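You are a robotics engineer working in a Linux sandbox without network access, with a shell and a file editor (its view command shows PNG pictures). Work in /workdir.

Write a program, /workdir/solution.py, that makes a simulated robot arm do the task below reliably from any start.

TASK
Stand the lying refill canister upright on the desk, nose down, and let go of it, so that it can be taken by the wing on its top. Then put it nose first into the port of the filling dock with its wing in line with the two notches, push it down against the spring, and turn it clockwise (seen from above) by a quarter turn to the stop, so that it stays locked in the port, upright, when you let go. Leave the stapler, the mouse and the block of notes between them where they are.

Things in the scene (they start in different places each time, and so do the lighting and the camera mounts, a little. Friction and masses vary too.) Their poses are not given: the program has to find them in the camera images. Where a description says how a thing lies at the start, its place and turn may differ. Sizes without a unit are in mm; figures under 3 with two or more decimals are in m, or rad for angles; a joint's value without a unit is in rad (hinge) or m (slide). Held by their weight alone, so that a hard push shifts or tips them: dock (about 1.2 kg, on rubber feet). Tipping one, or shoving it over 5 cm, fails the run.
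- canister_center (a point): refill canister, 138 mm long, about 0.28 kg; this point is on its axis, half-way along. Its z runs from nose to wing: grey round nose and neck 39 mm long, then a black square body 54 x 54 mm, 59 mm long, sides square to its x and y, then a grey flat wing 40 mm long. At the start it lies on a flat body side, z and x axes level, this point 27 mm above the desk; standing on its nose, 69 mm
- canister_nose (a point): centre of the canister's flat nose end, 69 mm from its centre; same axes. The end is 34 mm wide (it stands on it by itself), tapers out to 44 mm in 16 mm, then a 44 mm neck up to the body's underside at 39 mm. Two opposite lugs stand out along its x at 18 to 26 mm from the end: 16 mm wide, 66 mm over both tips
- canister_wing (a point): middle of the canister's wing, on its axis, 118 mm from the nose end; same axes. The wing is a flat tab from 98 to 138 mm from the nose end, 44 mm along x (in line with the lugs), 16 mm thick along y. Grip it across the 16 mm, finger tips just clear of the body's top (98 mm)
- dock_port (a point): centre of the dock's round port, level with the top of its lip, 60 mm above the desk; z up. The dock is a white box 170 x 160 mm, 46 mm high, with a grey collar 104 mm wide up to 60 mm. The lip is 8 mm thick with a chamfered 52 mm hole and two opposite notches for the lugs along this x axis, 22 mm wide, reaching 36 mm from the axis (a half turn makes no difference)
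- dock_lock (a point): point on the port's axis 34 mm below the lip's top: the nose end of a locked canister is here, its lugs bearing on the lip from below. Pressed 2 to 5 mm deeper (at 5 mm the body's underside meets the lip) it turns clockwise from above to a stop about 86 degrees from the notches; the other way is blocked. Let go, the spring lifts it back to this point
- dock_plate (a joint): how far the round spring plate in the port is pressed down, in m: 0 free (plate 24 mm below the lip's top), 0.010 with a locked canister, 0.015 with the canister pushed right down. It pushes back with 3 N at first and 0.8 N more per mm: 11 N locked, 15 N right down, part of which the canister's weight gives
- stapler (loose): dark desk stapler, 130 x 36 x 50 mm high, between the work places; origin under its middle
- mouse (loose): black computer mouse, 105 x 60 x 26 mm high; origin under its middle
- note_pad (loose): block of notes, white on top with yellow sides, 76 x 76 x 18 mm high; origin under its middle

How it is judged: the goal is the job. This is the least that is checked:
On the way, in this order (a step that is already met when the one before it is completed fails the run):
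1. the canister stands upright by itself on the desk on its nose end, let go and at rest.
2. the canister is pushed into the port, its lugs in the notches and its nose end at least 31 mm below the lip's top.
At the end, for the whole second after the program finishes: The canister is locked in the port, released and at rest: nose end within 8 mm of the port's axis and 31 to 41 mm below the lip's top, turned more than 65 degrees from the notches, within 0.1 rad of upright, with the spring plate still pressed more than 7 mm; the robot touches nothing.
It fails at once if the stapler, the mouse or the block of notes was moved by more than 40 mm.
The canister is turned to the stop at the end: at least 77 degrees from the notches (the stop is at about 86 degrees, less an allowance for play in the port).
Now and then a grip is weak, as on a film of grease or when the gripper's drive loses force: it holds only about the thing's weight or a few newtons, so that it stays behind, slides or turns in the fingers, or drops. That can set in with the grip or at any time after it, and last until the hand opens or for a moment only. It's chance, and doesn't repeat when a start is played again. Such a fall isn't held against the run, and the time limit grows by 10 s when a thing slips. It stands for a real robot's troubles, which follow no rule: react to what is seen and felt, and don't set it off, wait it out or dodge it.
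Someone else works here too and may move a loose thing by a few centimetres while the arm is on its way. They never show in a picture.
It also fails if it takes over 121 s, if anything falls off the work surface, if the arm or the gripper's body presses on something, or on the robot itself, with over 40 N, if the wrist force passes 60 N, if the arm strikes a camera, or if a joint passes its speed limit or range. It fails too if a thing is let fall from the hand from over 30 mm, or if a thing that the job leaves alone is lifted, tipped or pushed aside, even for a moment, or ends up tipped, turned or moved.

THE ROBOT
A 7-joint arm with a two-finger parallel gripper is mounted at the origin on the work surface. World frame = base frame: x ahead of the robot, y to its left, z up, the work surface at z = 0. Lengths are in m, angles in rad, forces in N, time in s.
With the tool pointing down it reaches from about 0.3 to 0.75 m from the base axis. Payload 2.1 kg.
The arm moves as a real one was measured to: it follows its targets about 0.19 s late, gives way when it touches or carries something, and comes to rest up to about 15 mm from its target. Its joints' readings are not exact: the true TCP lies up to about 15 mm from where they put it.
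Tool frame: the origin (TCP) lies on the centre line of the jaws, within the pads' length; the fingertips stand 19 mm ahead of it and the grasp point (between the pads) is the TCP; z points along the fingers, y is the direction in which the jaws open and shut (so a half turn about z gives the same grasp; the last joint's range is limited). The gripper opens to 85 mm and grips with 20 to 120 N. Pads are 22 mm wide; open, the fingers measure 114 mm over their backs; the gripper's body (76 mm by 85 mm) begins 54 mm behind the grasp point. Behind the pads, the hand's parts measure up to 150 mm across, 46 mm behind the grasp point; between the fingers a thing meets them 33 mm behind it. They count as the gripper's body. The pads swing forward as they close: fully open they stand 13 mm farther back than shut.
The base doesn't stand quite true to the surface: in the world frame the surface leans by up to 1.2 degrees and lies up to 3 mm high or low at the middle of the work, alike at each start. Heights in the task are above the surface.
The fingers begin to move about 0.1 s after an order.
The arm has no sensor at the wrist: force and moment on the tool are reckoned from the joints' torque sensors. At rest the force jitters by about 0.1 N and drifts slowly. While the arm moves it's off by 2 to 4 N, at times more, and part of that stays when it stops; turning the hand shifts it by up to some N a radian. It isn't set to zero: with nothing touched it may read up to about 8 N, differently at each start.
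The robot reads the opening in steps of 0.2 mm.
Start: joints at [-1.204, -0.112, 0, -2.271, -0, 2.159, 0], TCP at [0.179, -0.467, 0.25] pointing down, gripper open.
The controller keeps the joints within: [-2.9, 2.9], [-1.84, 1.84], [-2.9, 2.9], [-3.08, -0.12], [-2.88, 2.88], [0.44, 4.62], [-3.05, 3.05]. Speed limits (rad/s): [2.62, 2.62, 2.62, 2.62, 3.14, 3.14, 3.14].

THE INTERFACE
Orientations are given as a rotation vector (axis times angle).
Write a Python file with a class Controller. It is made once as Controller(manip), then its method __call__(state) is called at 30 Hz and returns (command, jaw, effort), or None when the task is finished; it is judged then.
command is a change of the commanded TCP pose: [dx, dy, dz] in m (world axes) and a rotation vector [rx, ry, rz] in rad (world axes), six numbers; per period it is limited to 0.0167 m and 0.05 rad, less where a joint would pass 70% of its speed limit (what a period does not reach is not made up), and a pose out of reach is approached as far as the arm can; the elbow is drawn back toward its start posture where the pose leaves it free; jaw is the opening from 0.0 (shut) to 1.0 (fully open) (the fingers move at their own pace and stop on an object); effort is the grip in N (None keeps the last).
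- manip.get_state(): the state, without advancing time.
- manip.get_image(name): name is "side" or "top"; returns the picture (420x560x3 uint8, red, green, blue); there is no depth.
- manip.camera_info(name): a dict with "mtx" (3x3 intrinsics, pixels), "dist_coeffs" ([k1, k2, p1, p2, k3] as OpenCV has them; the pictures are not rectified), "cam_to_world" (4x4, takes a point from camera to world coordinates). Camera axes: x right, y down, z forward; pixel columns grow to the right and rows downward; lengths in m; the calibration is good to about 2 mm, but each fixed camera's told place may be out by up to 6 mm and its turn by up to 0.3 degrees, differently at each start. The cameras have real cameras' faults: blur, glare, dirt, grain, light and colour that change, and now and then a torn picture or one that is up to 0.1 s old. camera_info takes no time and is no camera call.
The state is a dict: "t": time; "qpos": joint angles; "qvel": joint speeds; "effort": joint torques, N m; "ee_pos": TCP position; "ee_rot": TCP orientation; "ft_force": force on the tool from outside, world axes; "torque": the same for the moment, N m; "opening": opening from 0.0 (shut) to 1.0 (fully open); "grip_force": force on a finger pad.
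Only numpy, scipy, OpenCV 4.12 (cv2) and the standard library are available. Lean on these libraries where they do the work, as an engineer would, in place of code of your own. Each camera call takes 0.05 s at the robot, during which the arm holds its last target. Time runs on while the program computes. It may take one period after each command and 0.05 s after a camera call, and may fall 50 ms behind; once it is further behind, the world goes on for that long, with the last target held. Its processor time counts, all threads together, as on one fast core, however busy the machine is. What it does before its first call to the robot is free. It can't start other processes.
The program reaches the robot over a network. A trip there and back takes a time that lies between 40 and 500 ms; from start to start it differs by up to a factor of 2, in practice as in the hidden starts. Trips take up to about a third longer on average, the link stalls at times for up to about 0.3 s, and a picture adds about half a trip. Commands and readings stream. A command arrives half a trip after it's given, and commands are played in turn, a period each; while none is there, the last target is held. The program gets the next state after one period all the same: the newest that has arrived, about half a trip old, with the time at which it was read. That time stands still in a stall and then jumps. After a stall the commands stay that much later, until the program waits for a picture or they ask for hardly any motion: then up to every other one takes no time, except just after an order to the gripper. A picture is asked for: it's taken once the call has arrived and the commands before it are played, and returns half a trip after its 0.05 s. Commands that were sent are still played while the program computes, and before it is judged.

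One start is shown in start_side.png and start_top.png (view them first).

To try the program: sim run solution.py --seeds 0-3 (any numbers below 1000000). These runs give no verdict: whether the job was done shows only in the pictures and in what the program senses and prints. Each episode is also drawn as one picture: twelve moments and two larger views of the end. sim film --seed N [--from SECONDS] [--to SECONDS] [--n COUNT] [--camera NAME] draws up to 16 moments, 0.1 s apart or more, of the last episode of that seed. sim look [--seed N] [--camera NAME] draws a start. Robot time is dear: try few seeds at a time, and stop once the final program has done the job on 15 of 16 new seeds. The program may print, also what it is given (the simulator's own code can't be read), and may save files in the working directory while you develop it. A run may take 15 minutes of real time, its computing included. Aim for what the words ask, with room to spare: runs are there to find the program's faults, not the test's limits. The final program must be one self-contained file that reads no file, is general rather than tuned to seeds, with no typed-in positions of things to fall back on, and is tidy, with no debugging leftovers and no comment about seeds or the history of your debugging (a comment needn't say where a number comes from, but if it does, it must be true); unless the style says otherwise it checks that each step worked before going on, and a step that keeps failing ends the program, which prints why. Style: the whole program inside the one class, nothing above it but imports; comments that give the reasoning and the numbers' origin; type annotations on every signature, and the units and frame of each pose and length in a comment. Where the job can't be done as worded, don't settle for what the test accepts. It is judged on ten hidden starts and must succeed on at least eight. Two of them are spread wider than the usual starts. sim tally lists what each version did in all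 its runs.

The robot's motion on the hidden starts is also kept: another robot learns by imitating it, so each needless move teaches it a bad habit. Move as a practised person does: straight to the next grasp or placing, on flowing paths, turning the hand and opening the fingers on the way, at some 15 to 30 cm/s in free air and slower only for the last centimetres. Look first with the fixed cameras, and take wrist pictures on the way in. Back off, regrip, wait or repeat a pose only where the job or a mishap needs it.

View /workdir/start_side.png

View /workdir/start_top.png

```bash
cd /workdir; ls -la; sim --help; sim run --help; sim look --help; sim film --help; nproc; python3 -c "import cv2,scipy,numpy;print(cv2.__version__,scipy.__version__,numpy.__version__)"; pip list 2>/dev/null
```

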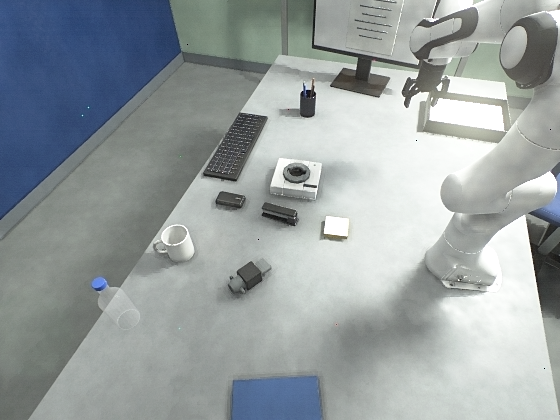

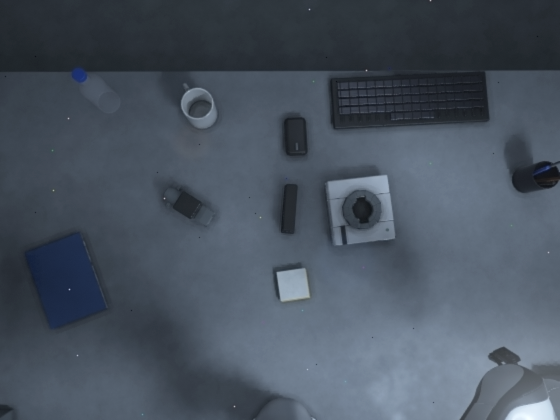

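```text
total 532
drwxr-xr-x  3 agent agent   4096 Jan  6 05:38 .
drwxr-xr-x 23 root  root    4096 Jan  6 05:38 ..
drwxr-xr-x  2 agent agent   4096 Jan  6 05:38 pics
-rw-r--r--  1 agent agent 317406 Jan  1  1970 start_side.png
-rw-r--r--  1 agent agent 212623 Jan  1  1970 start_top.png
usage: sim [-h] {run,look,film,tally} ...

positional arguments:
  {run,look,film,tally}

options:
  -h, --help            show this help message and exit
usage: sim run [-h] [--seeds SEEDS] [--film] program

positional arguments:
  program

options:
  -h, --help     show this help message and exit
  --seeds SEEDS
  --film
usage: sim look [-h] [--seed SEED] [--camera CAMERA]

options:
  -h, --help       show this help message and exit
  --seed SEED
  --camera CAMERA
usage: sim film [-h] [--seed SEED] [--from START] [--to STOP] [--n N]
                [--camera CAMERA]

options:
  -h, --help       show this help message and exit
  --seed SEED
  --from START
  --to STOP
  --n N
  --camera CAMERA
4
4.12.0 1.16.1 2.3.5
```

```bash
cd /workdir; ls pics; time sim look --seed 1; sim tally; ls -la pics
cat > probe.py <<'E'
import numpy as np, cv2, pickle, time, os
class Controller:
    def __init__(s, m):
        s.m=m; s.n=0
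        d={'state':m.get_state()}
        print(d['state'])
        for c in ('side','top'):
            d[c+'_info']=m.camera_info(c); print(d[c+'_info'])
            d[c]=[]
            for i in range(3):
                d[c].append(m.get_image(c)); print(m.get_state()['t'])
        k=len([f for f in os.listdir('/workdir/data')])
        pickle.dump(d,open('/workdir/data/p%d_%d.pkl'%(k,int(abs(d['top_info']['cam_to_world'][0][3])*1e6)),'wb'))
    def __call__(s, st):
        return None
E
mkdir -p data; time sim run probe.py --seeds 0-1; ls data pics
```

```text
picture: /workdir/pics/look_1.png
no runs yet
total 268
drwxr-xr-x 2 agent agent   4096 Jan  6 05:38 .
drwxr-xr-x 3 agent agent   4096 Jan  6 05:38 ..
-rw-r--r-- 1 agent agent 262512 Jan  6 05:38 look_1.png
seed 0: ran (3.65 s)
  peaks (forces smoothed over 0.04 s; joint_speed as a share of its limit): {'wrist_N': 0.05, 'joint_speed': 0.0}
  printed:
    {'t': 0.0, 'qpos': array([-1.20400641e+00, -1.12473046e-01,  2.73181208e-04, -2.26997549e+00,
           -3.42362054e-06,  2.15925702e+00,  1.15063898e-05]), 'qvel': array([-0.00123697,  0.00029948, -0.00064056,  0.00048234,  0.00072866,
            0.00124036,  0.00040317]), 'effort': array([ -2.05145616, -29.22899125,  -2.1415837 ,  26.18616855,
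             0.26776062,   3.48468641,   0.09018863]), 'ee_pos': array([ 0.17958762, -0.46709319,  0.25113062]), 'ee_rot': array([ 2.58870033e+00, -1.77814954e+00,  2.24124562e-03]), 'ft_force': array([ 2.88804211,  3.35632986, -5.48186431]), 'torque': array([ 0.53447058, -0.22023973,  0.14421601]), 'grip_force': 0.0, 'opening': 1.0}
    {'mtx': array([[349.2125,   0.    , 282.475 ],
           [  0.    , 349.2125, 219.125 ],
           [  0.    ,   0.    ,   1.    ]]), 'dist_coeffs': array([0.0277, 0.    , 0.    , 0.    , 0.    ]), 'cam_to_world': array([[-0.93670201, -0.27615279,  0.21524168,  0.30640287],
           [-0.34970312,  0.70763813, -0.61396742,  0.71494575],
           [ 0.0172356 , -0.65037521, -0.75941756,  0.93126889],
           [ 0.        ,  0.        ,  0.        ,  1.        ]])}
    0.2667
    0.675
    1.0667
    {'mtx': array([[468.37,   0.  , 279.5 ],
           [  0.  , 468.37, 209.5 ],
           [  0.  ,   0.  ,   1.  ]]), 'dist_coeffs': array([0., 0., 0., 0., 0.]), 'cam_to_world': array([[-0.00738273, -0.99782817,  0.06545565,  0.47571947],
           [-0.99992997,  0.00797205,  0.00874679,  0.00178913],
           [-0.00924961, -0.06538649, -0.99781714,  1.23360721],
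           [ 0.        ,  0.        ,  0.        ,  1.        ]])}
    1.4417
    1.8333
    2.2
seed 1: ran (3.64 s)
  peaks (forces smoothed over 0.04 s; joint_speed as a share of its limit): {'wrist_N': 0.05, 'joint_speed': 0.0}
  printed:
    {'t': 0.0, 'qpos': array([-1.20399903e+00, -1.12466283e-01,  2.62889847e-04, -2.26998284e+00,
           -1.33900408e-06,  2.15927654e+00, -3.07971970e-06]), 'qvel': array([-0.00107621,  0.00070776,  0.00145688,  0.00143339,  0.00086666,
            0.00040589,  0.00071813]), 'effort': array([  0.99308425, -27.2559881 ,   0.88615453,  22.30912054,
             0.73815043,   2.0107383 ,  -0.09745987]), 'ee_pos': array([ 0.17958727, -0.467095  ,  0.25112562]), 'ee_rot': array([ 2.58870916e+00, -1.77813544e+00,  2.25080601e-03]), 'ft_force': array([-0.10646877, -4.76432647, -1.45578838]), 'torque': array([ 0.00087898, -0.00311691, -0.03318623]), 'grip_force': 0.0, 'opening': 1.0}
    {'mtx': array([[349.2125,   0.    , 282.475 ],
           [  0.    , 349.2125, 219.125 ],
           [  0.    ,   0.    ,   1.    ]]), 'dist_coeffs': array([0.0277, 0.    , 0.    , 0.    , 0.    ]), 'cam_to_world': array([[-0.94891149, -0.23487083,  0.21071943,  0.30608885],
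           [-0.31539204,  0.72658748, -0.61040846,  0.72911038],
           [-0.00973896, -0.64568283, -0.7635436 ,  0.94585171],
           [ 0.        ,  0.        ,  0.        ,  1.        ]])}
    0.275
    0.6833
    1.0833
    {'mtx': array([[468.37,   0.  , 279.5 ],
           [  0.  , 468.37, 209.5 ],
           [  0.  ,   0.  ,   1.  ]]), 'dist_coeffs': array([0., 0., 0., 0., 0.]), 'cam_to_world': array([[-0.02020181, -0.9969772 ,  0.07502236,  0.45838777],
           [-0.99970236,  0.02116951,  0.01212591,  0.01212162],
           [-0.01367744, -0.07475507, -0.99710812,  1.25492831],
           [ 0.        ,  0.        ,  0.        ,  1.        ]])}
    1.4667
    1.8417
    2.2167
2 run
data:
p0_458387.pkl
p1_475719.pkl

pics:
look_1.png

real	0m2.241s
user	0m0.023s
sys	0m0.009s

real	0m5.864s
user	0m0.023s
sys	0m0.015s
```

```bash
cd /workdir; sim look --seed 1 --camera top;  sim look --seed 1 --camera side; ls -la pics; python3 -c "
import cv2,glob
for f in glob.glob('pics/*'): print(f,cv2.imread(f).shape)"; sim tally
```

View /workdir/pics/look_1.png

```text
picture: /workdir/pics/look_2.png
picture: /workdir/pics/look_3.png
total 740
drwxr-xr-x 2 agent agent   4096 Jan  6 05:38 .
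drwxr-xr-x 4 agent agent   4096 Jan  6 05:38 ..
-rw-r--r-- 1 agent agent 262512 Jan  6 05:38 look_1.png
-rw-r--r-- 1 agent agent 216961 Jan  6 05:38 look_2.png
-rw-r--r-- 1 agent agent 262512 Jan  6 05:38 look_3.png
pics/look_3.png (420, 560, 3)
pics/look_1.png (420, 560, 3)
pics/look_2.png (420, 560, 3)
version 1, probe.py: 2 runs, on seeds 0-1; peak wrist force 0 N, highest fall 0 mm, largest shift of a thing to be left alone 0 mm
The program as it stands hasn't run.
```

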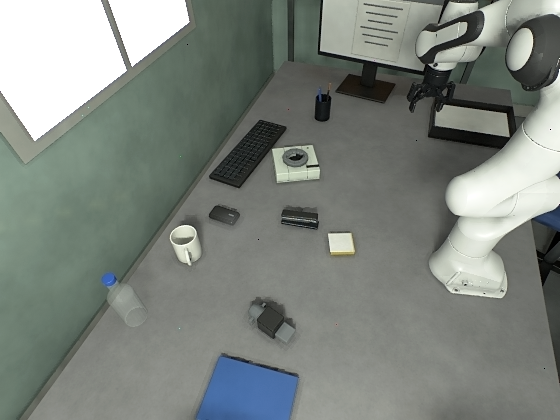

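```bash
cd /workdir; mkdir -p looks; for s in $(seq 0 23); do for c in top side; do f=$(sim look --seed $s --camera $c | awk '{print $2}'); mv $f looks/${c}_$s.png; done; done
python3 -c "
import cv2,numpy as np
for c in ('top','side'):
  for k in range(2):
    ims=[cv2.imread(f'looks/{c}_{s}.png') for s in range(k*12,k*12+12)]
    cv2.imwrite(f'm_{c}{k}.png',np.vstack([np.hstack(ims[i*3:i*3+3]) for i in range(4)]))
"
```

View /workdir/m_top0.png

View /workdir/m_side0.png

View /workdir/m_top1.png

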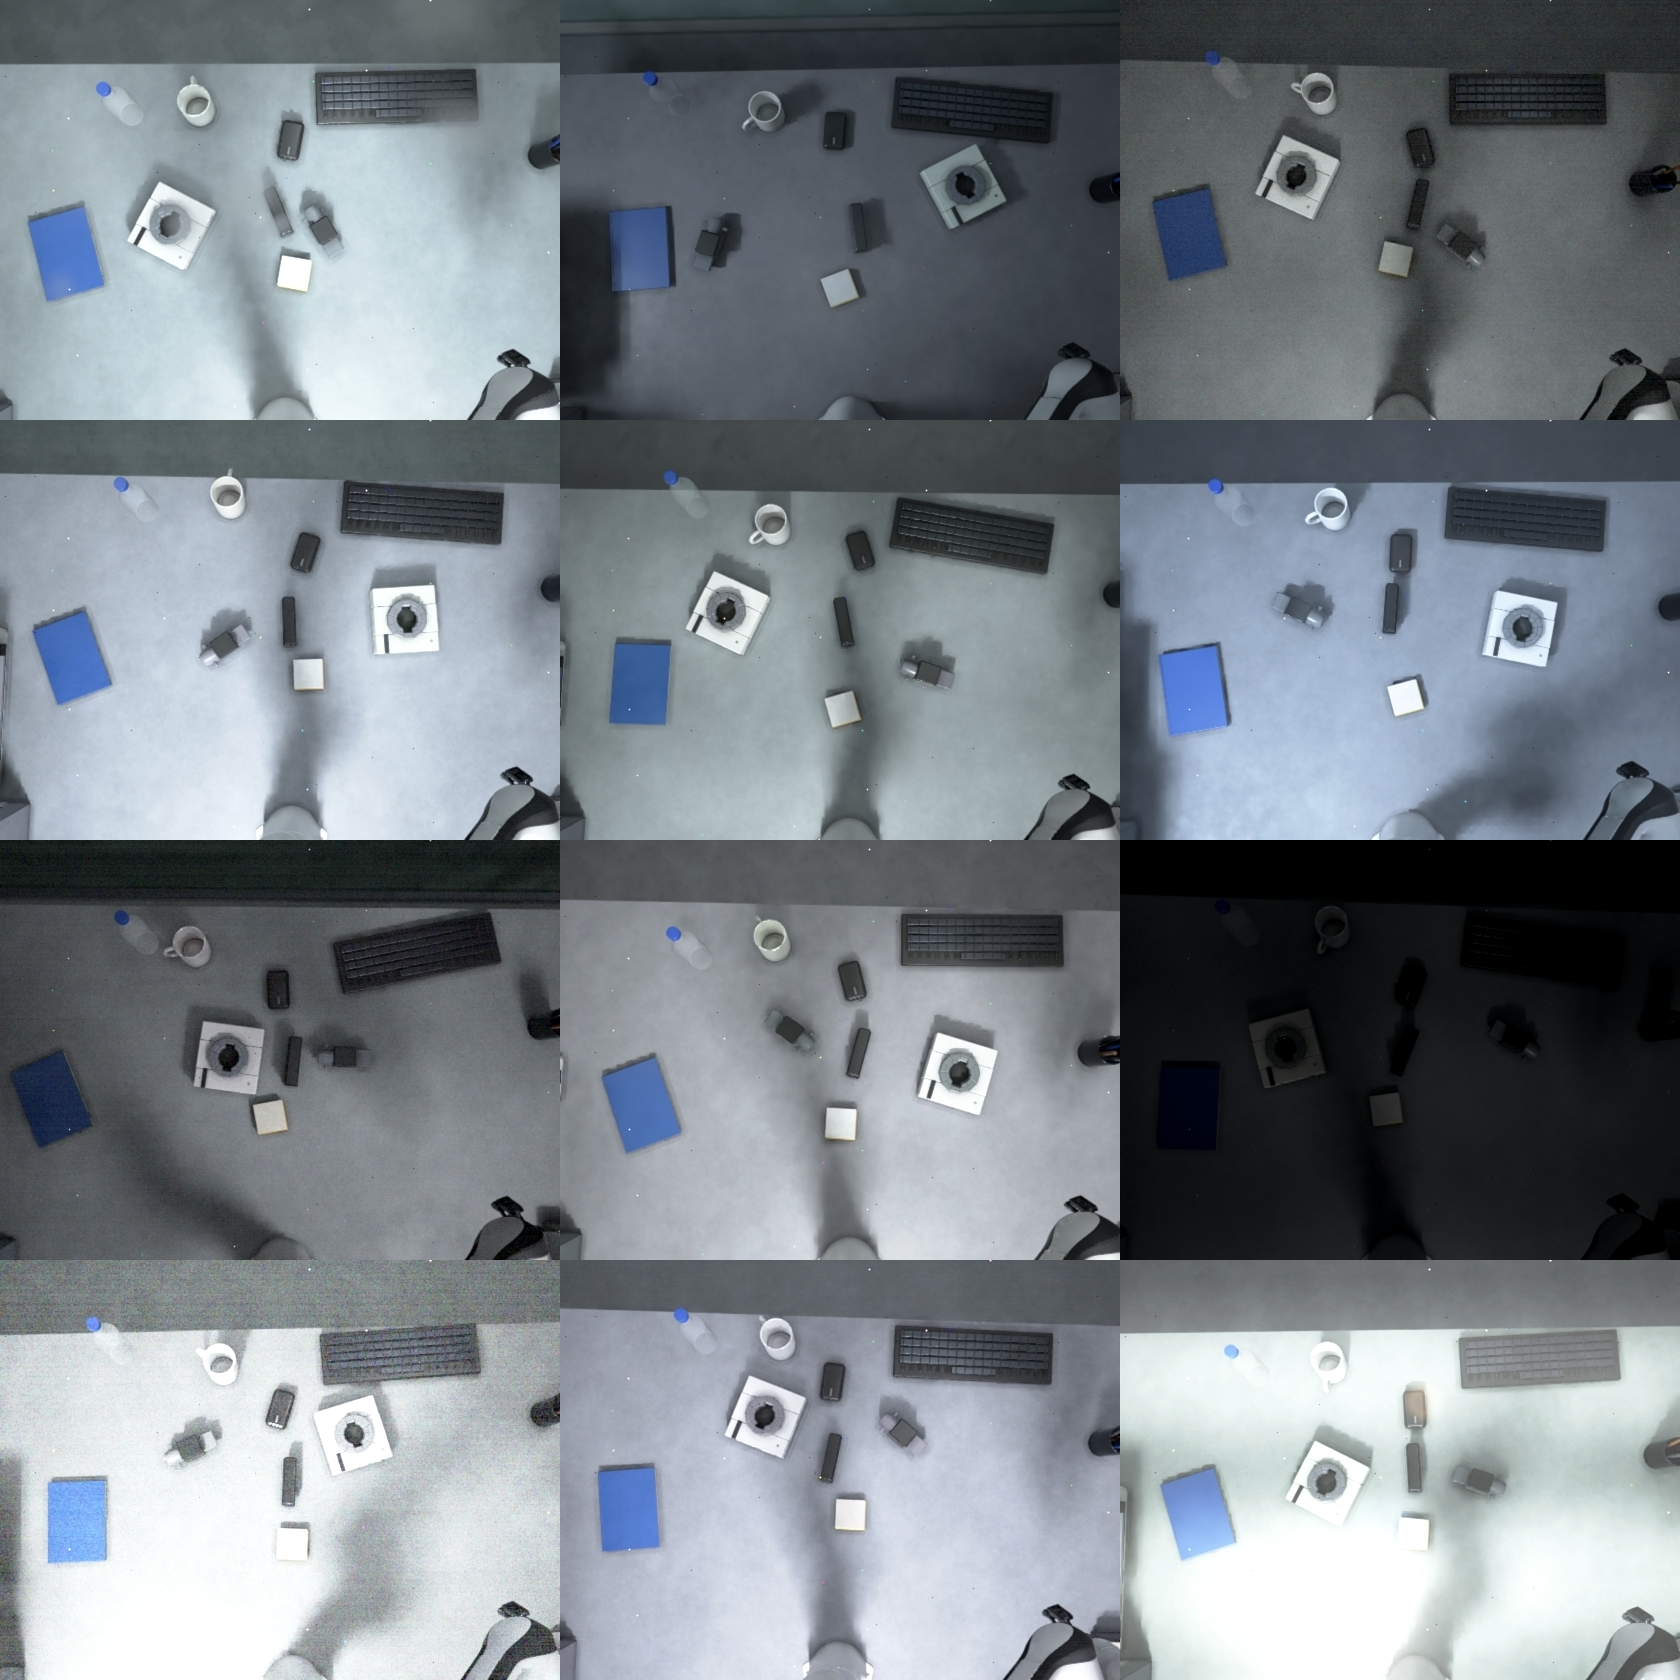

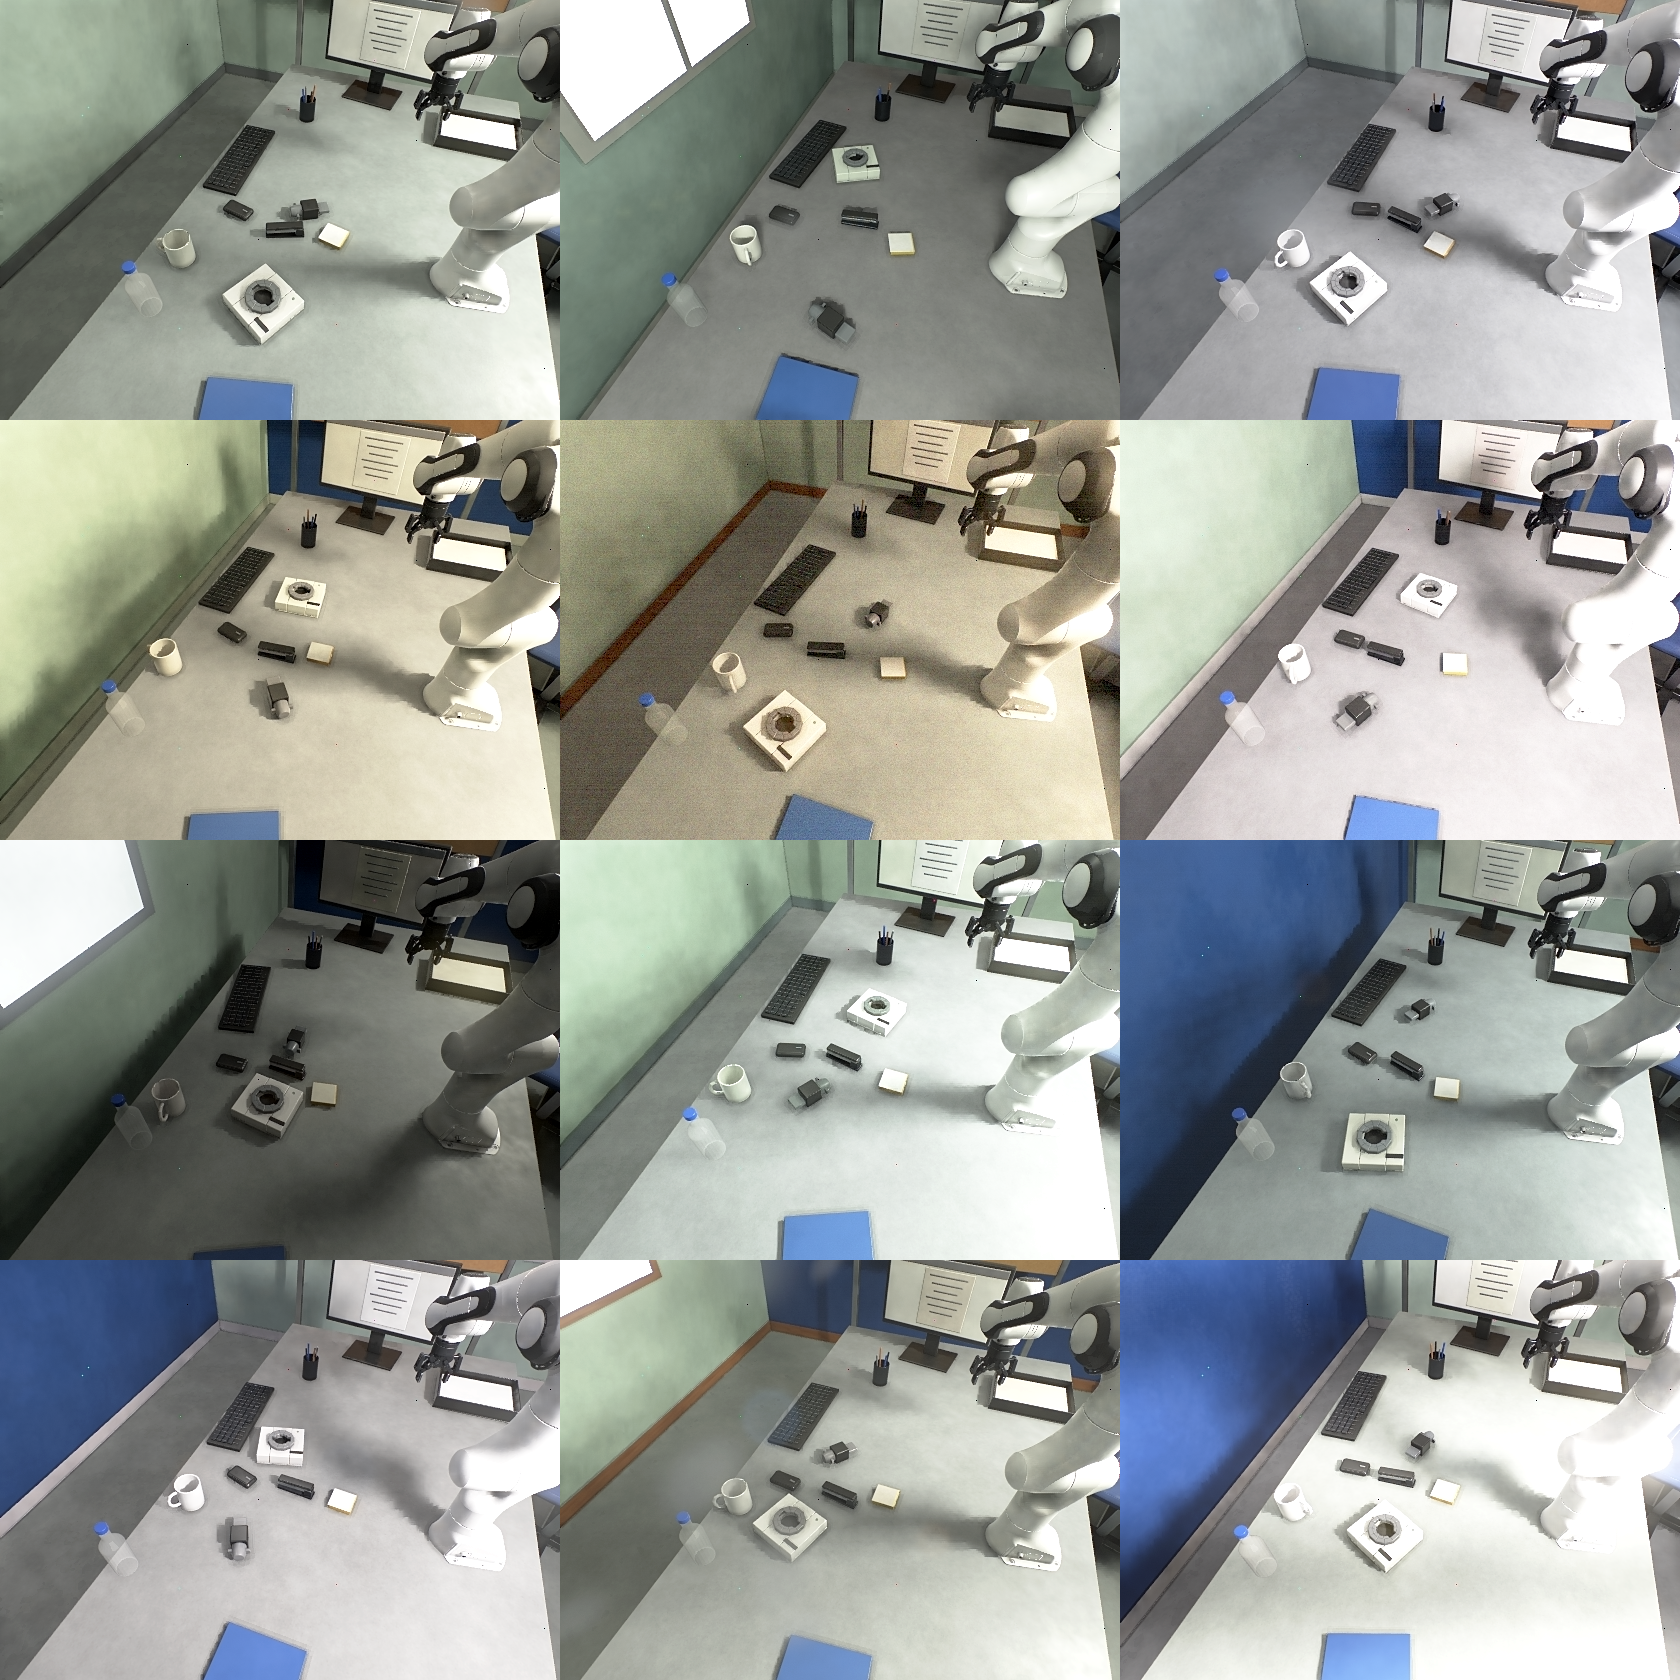

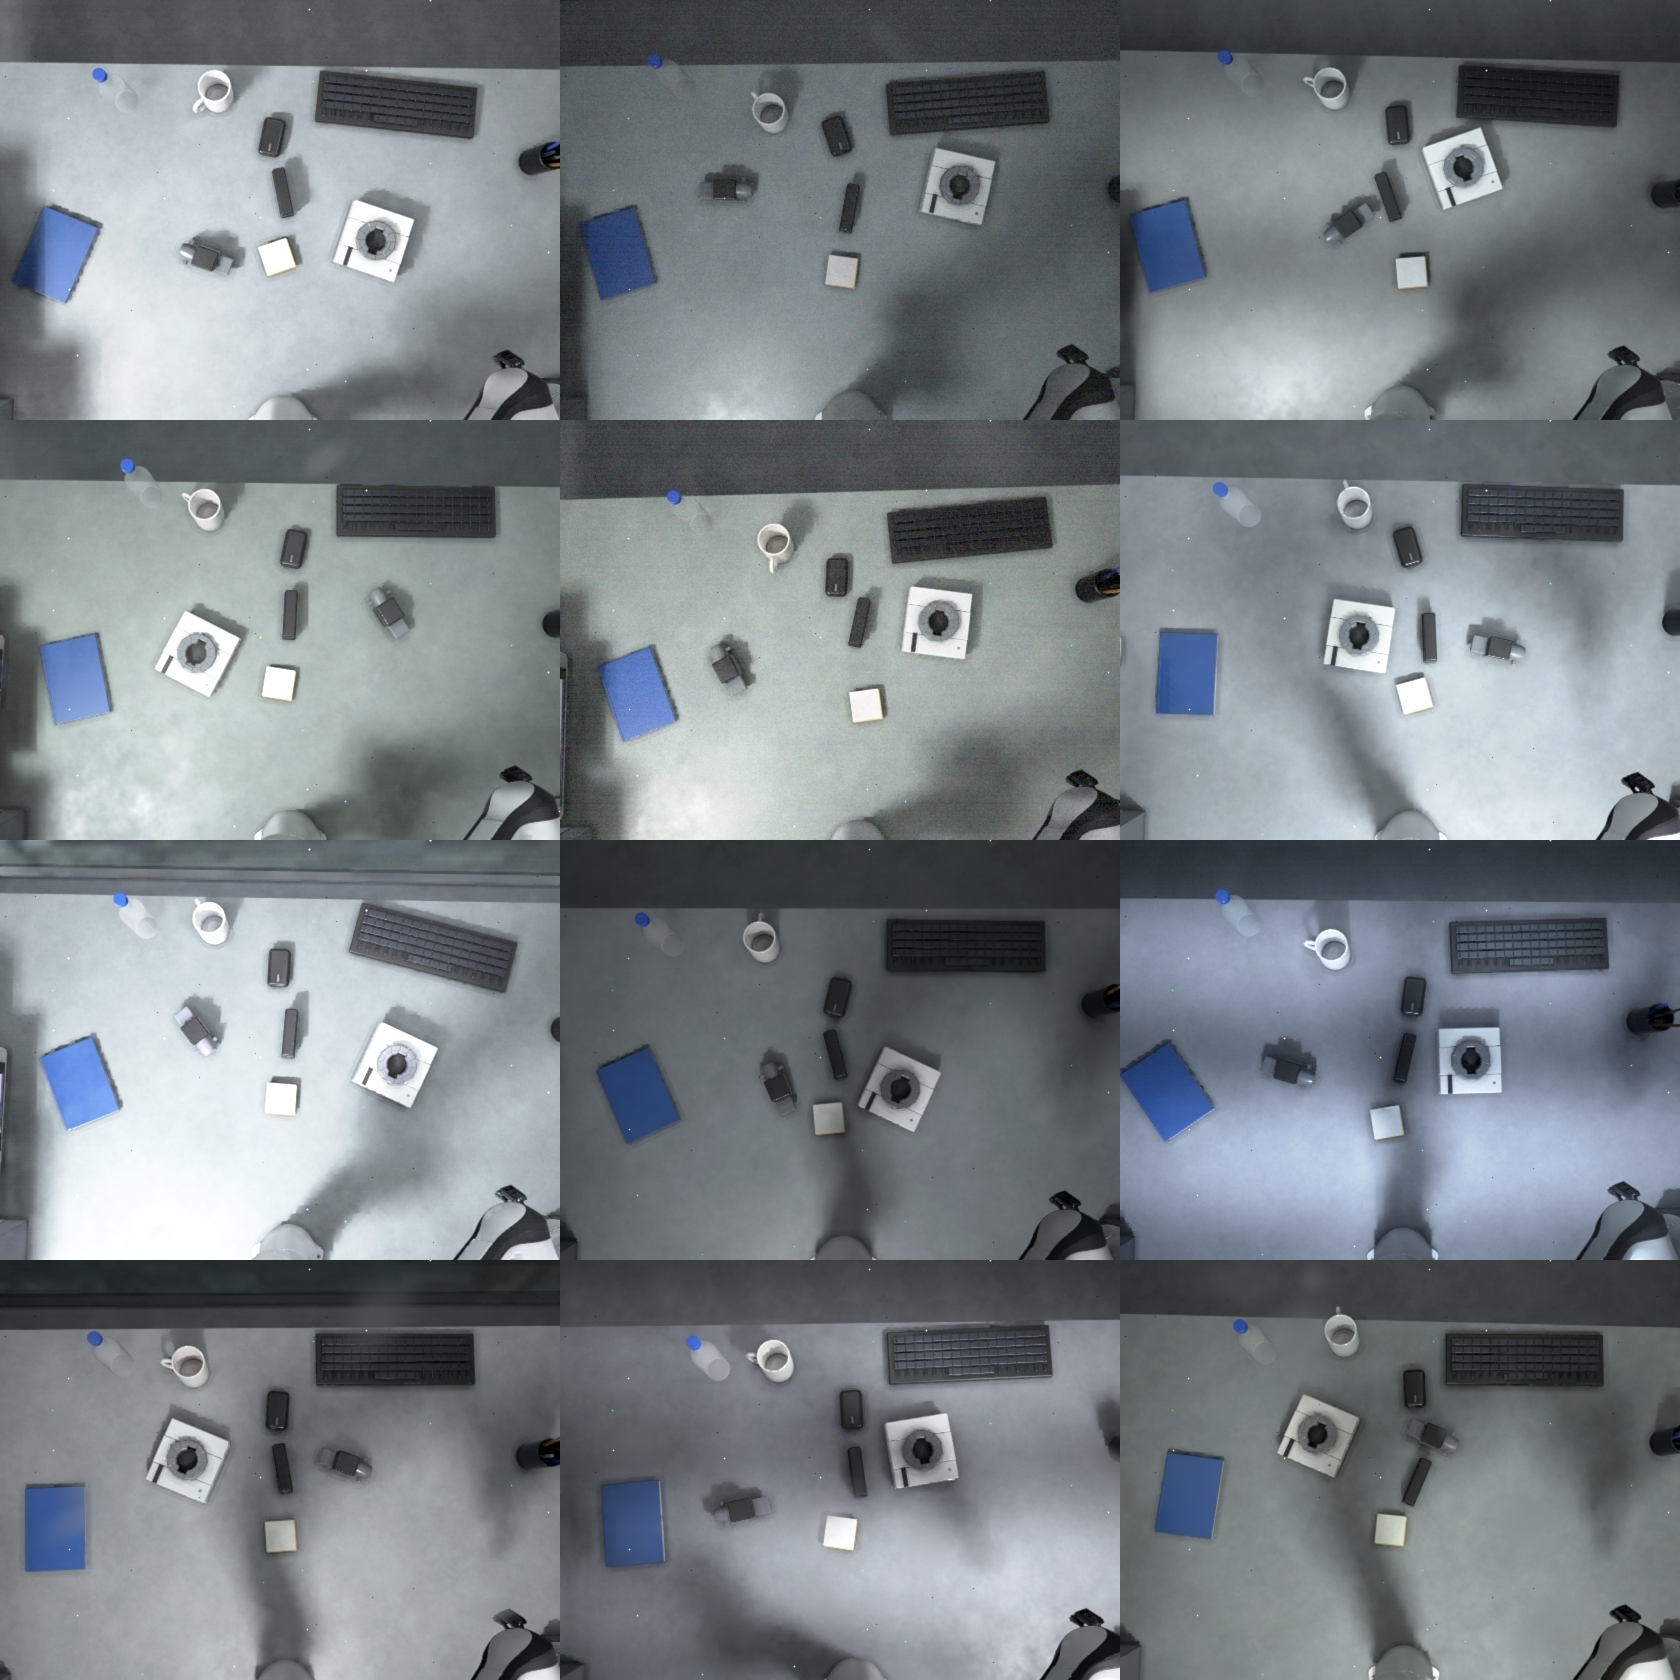

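```bash
cd /workdir; cat > probe.py <<'E'
import numpy as np, pickle
class Controller:
    def __init__(s, m):
        d={}
        for c in ('side','top'):
            d[c+'_info']=m.camera_info(c)
            d[c]=[m.get_image(c)]
        d['state']=m.get_state()
        k=int(abs(d['top_info']['cam_to_world'][0][3])*1e6)
        print(k, d['state']['t'])
        pickle.dump(d,open('/workdir/data/s_%d.pkl'%k,'wb'))
    def __call__(s, st):
        return None
E
sim run probe.py --seeds 2-17 > probe.log; python3 - <<'E'
import re,os
t=open('probe.log').read()
for s,k,tt in re.findall(r'seed (\d+):.*?printed:\s+(\d+) (\S+)',t,re.S):
    os.rename(f'data/s_{k}.pkl',f'data/s{s}.pkl'); print(s,tt)
os.rename('data/p1_475719.pkl','data/s0.pkl');os.rename('data/p0_458387.pkl','data/s1.pkl')
E
python3 - <<'E'
import cv2,numpy as np
def z(f,x,y,r=45,k=5):
    im=cv2.imread(f)[y-r:y+r,x-r:x+r]
    im=np.clip(im*(235/np.percentile(im,99)),0,255).astype(np.uint8)
    return cv2.resize(im,None,fx=k,fy=k,interpolation=cv2.INTER_CUBIC)
a=[z('looks/top_3.png',225,222),z('looks/top_3.png',405,195),z('looks/top_1.png',152,242),z('looks/top_8.png',392,192)]
b=[z('looks/side_3.png',278,278),z('looks/side_3.png',300,176),z('looks/side_1.png',272,320),z('looks/side_8.png',298,170)]
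c=[z('looks/side_0.png',263,300),z('looks/side_8.png',254,298),z('looks/side_7.png',432,80),z('looks/top_7.png',397,232)]
cv2.imwrite('z.png',np.vstack([np.hstack(a),np.hstack(b),np.hstack(c)]))
E
```

View /workdir/z.png

```text
2 1.05
3 0.8417
4 0.85
5 1.0
6 0.6833
7 0.8583
8 1.3167
9 1.0667
10 0.8417
11 0.9333
12 1.0417
13 0.8167
14 0.5833
15 0.9917
16 0.65
17 0.7333
```

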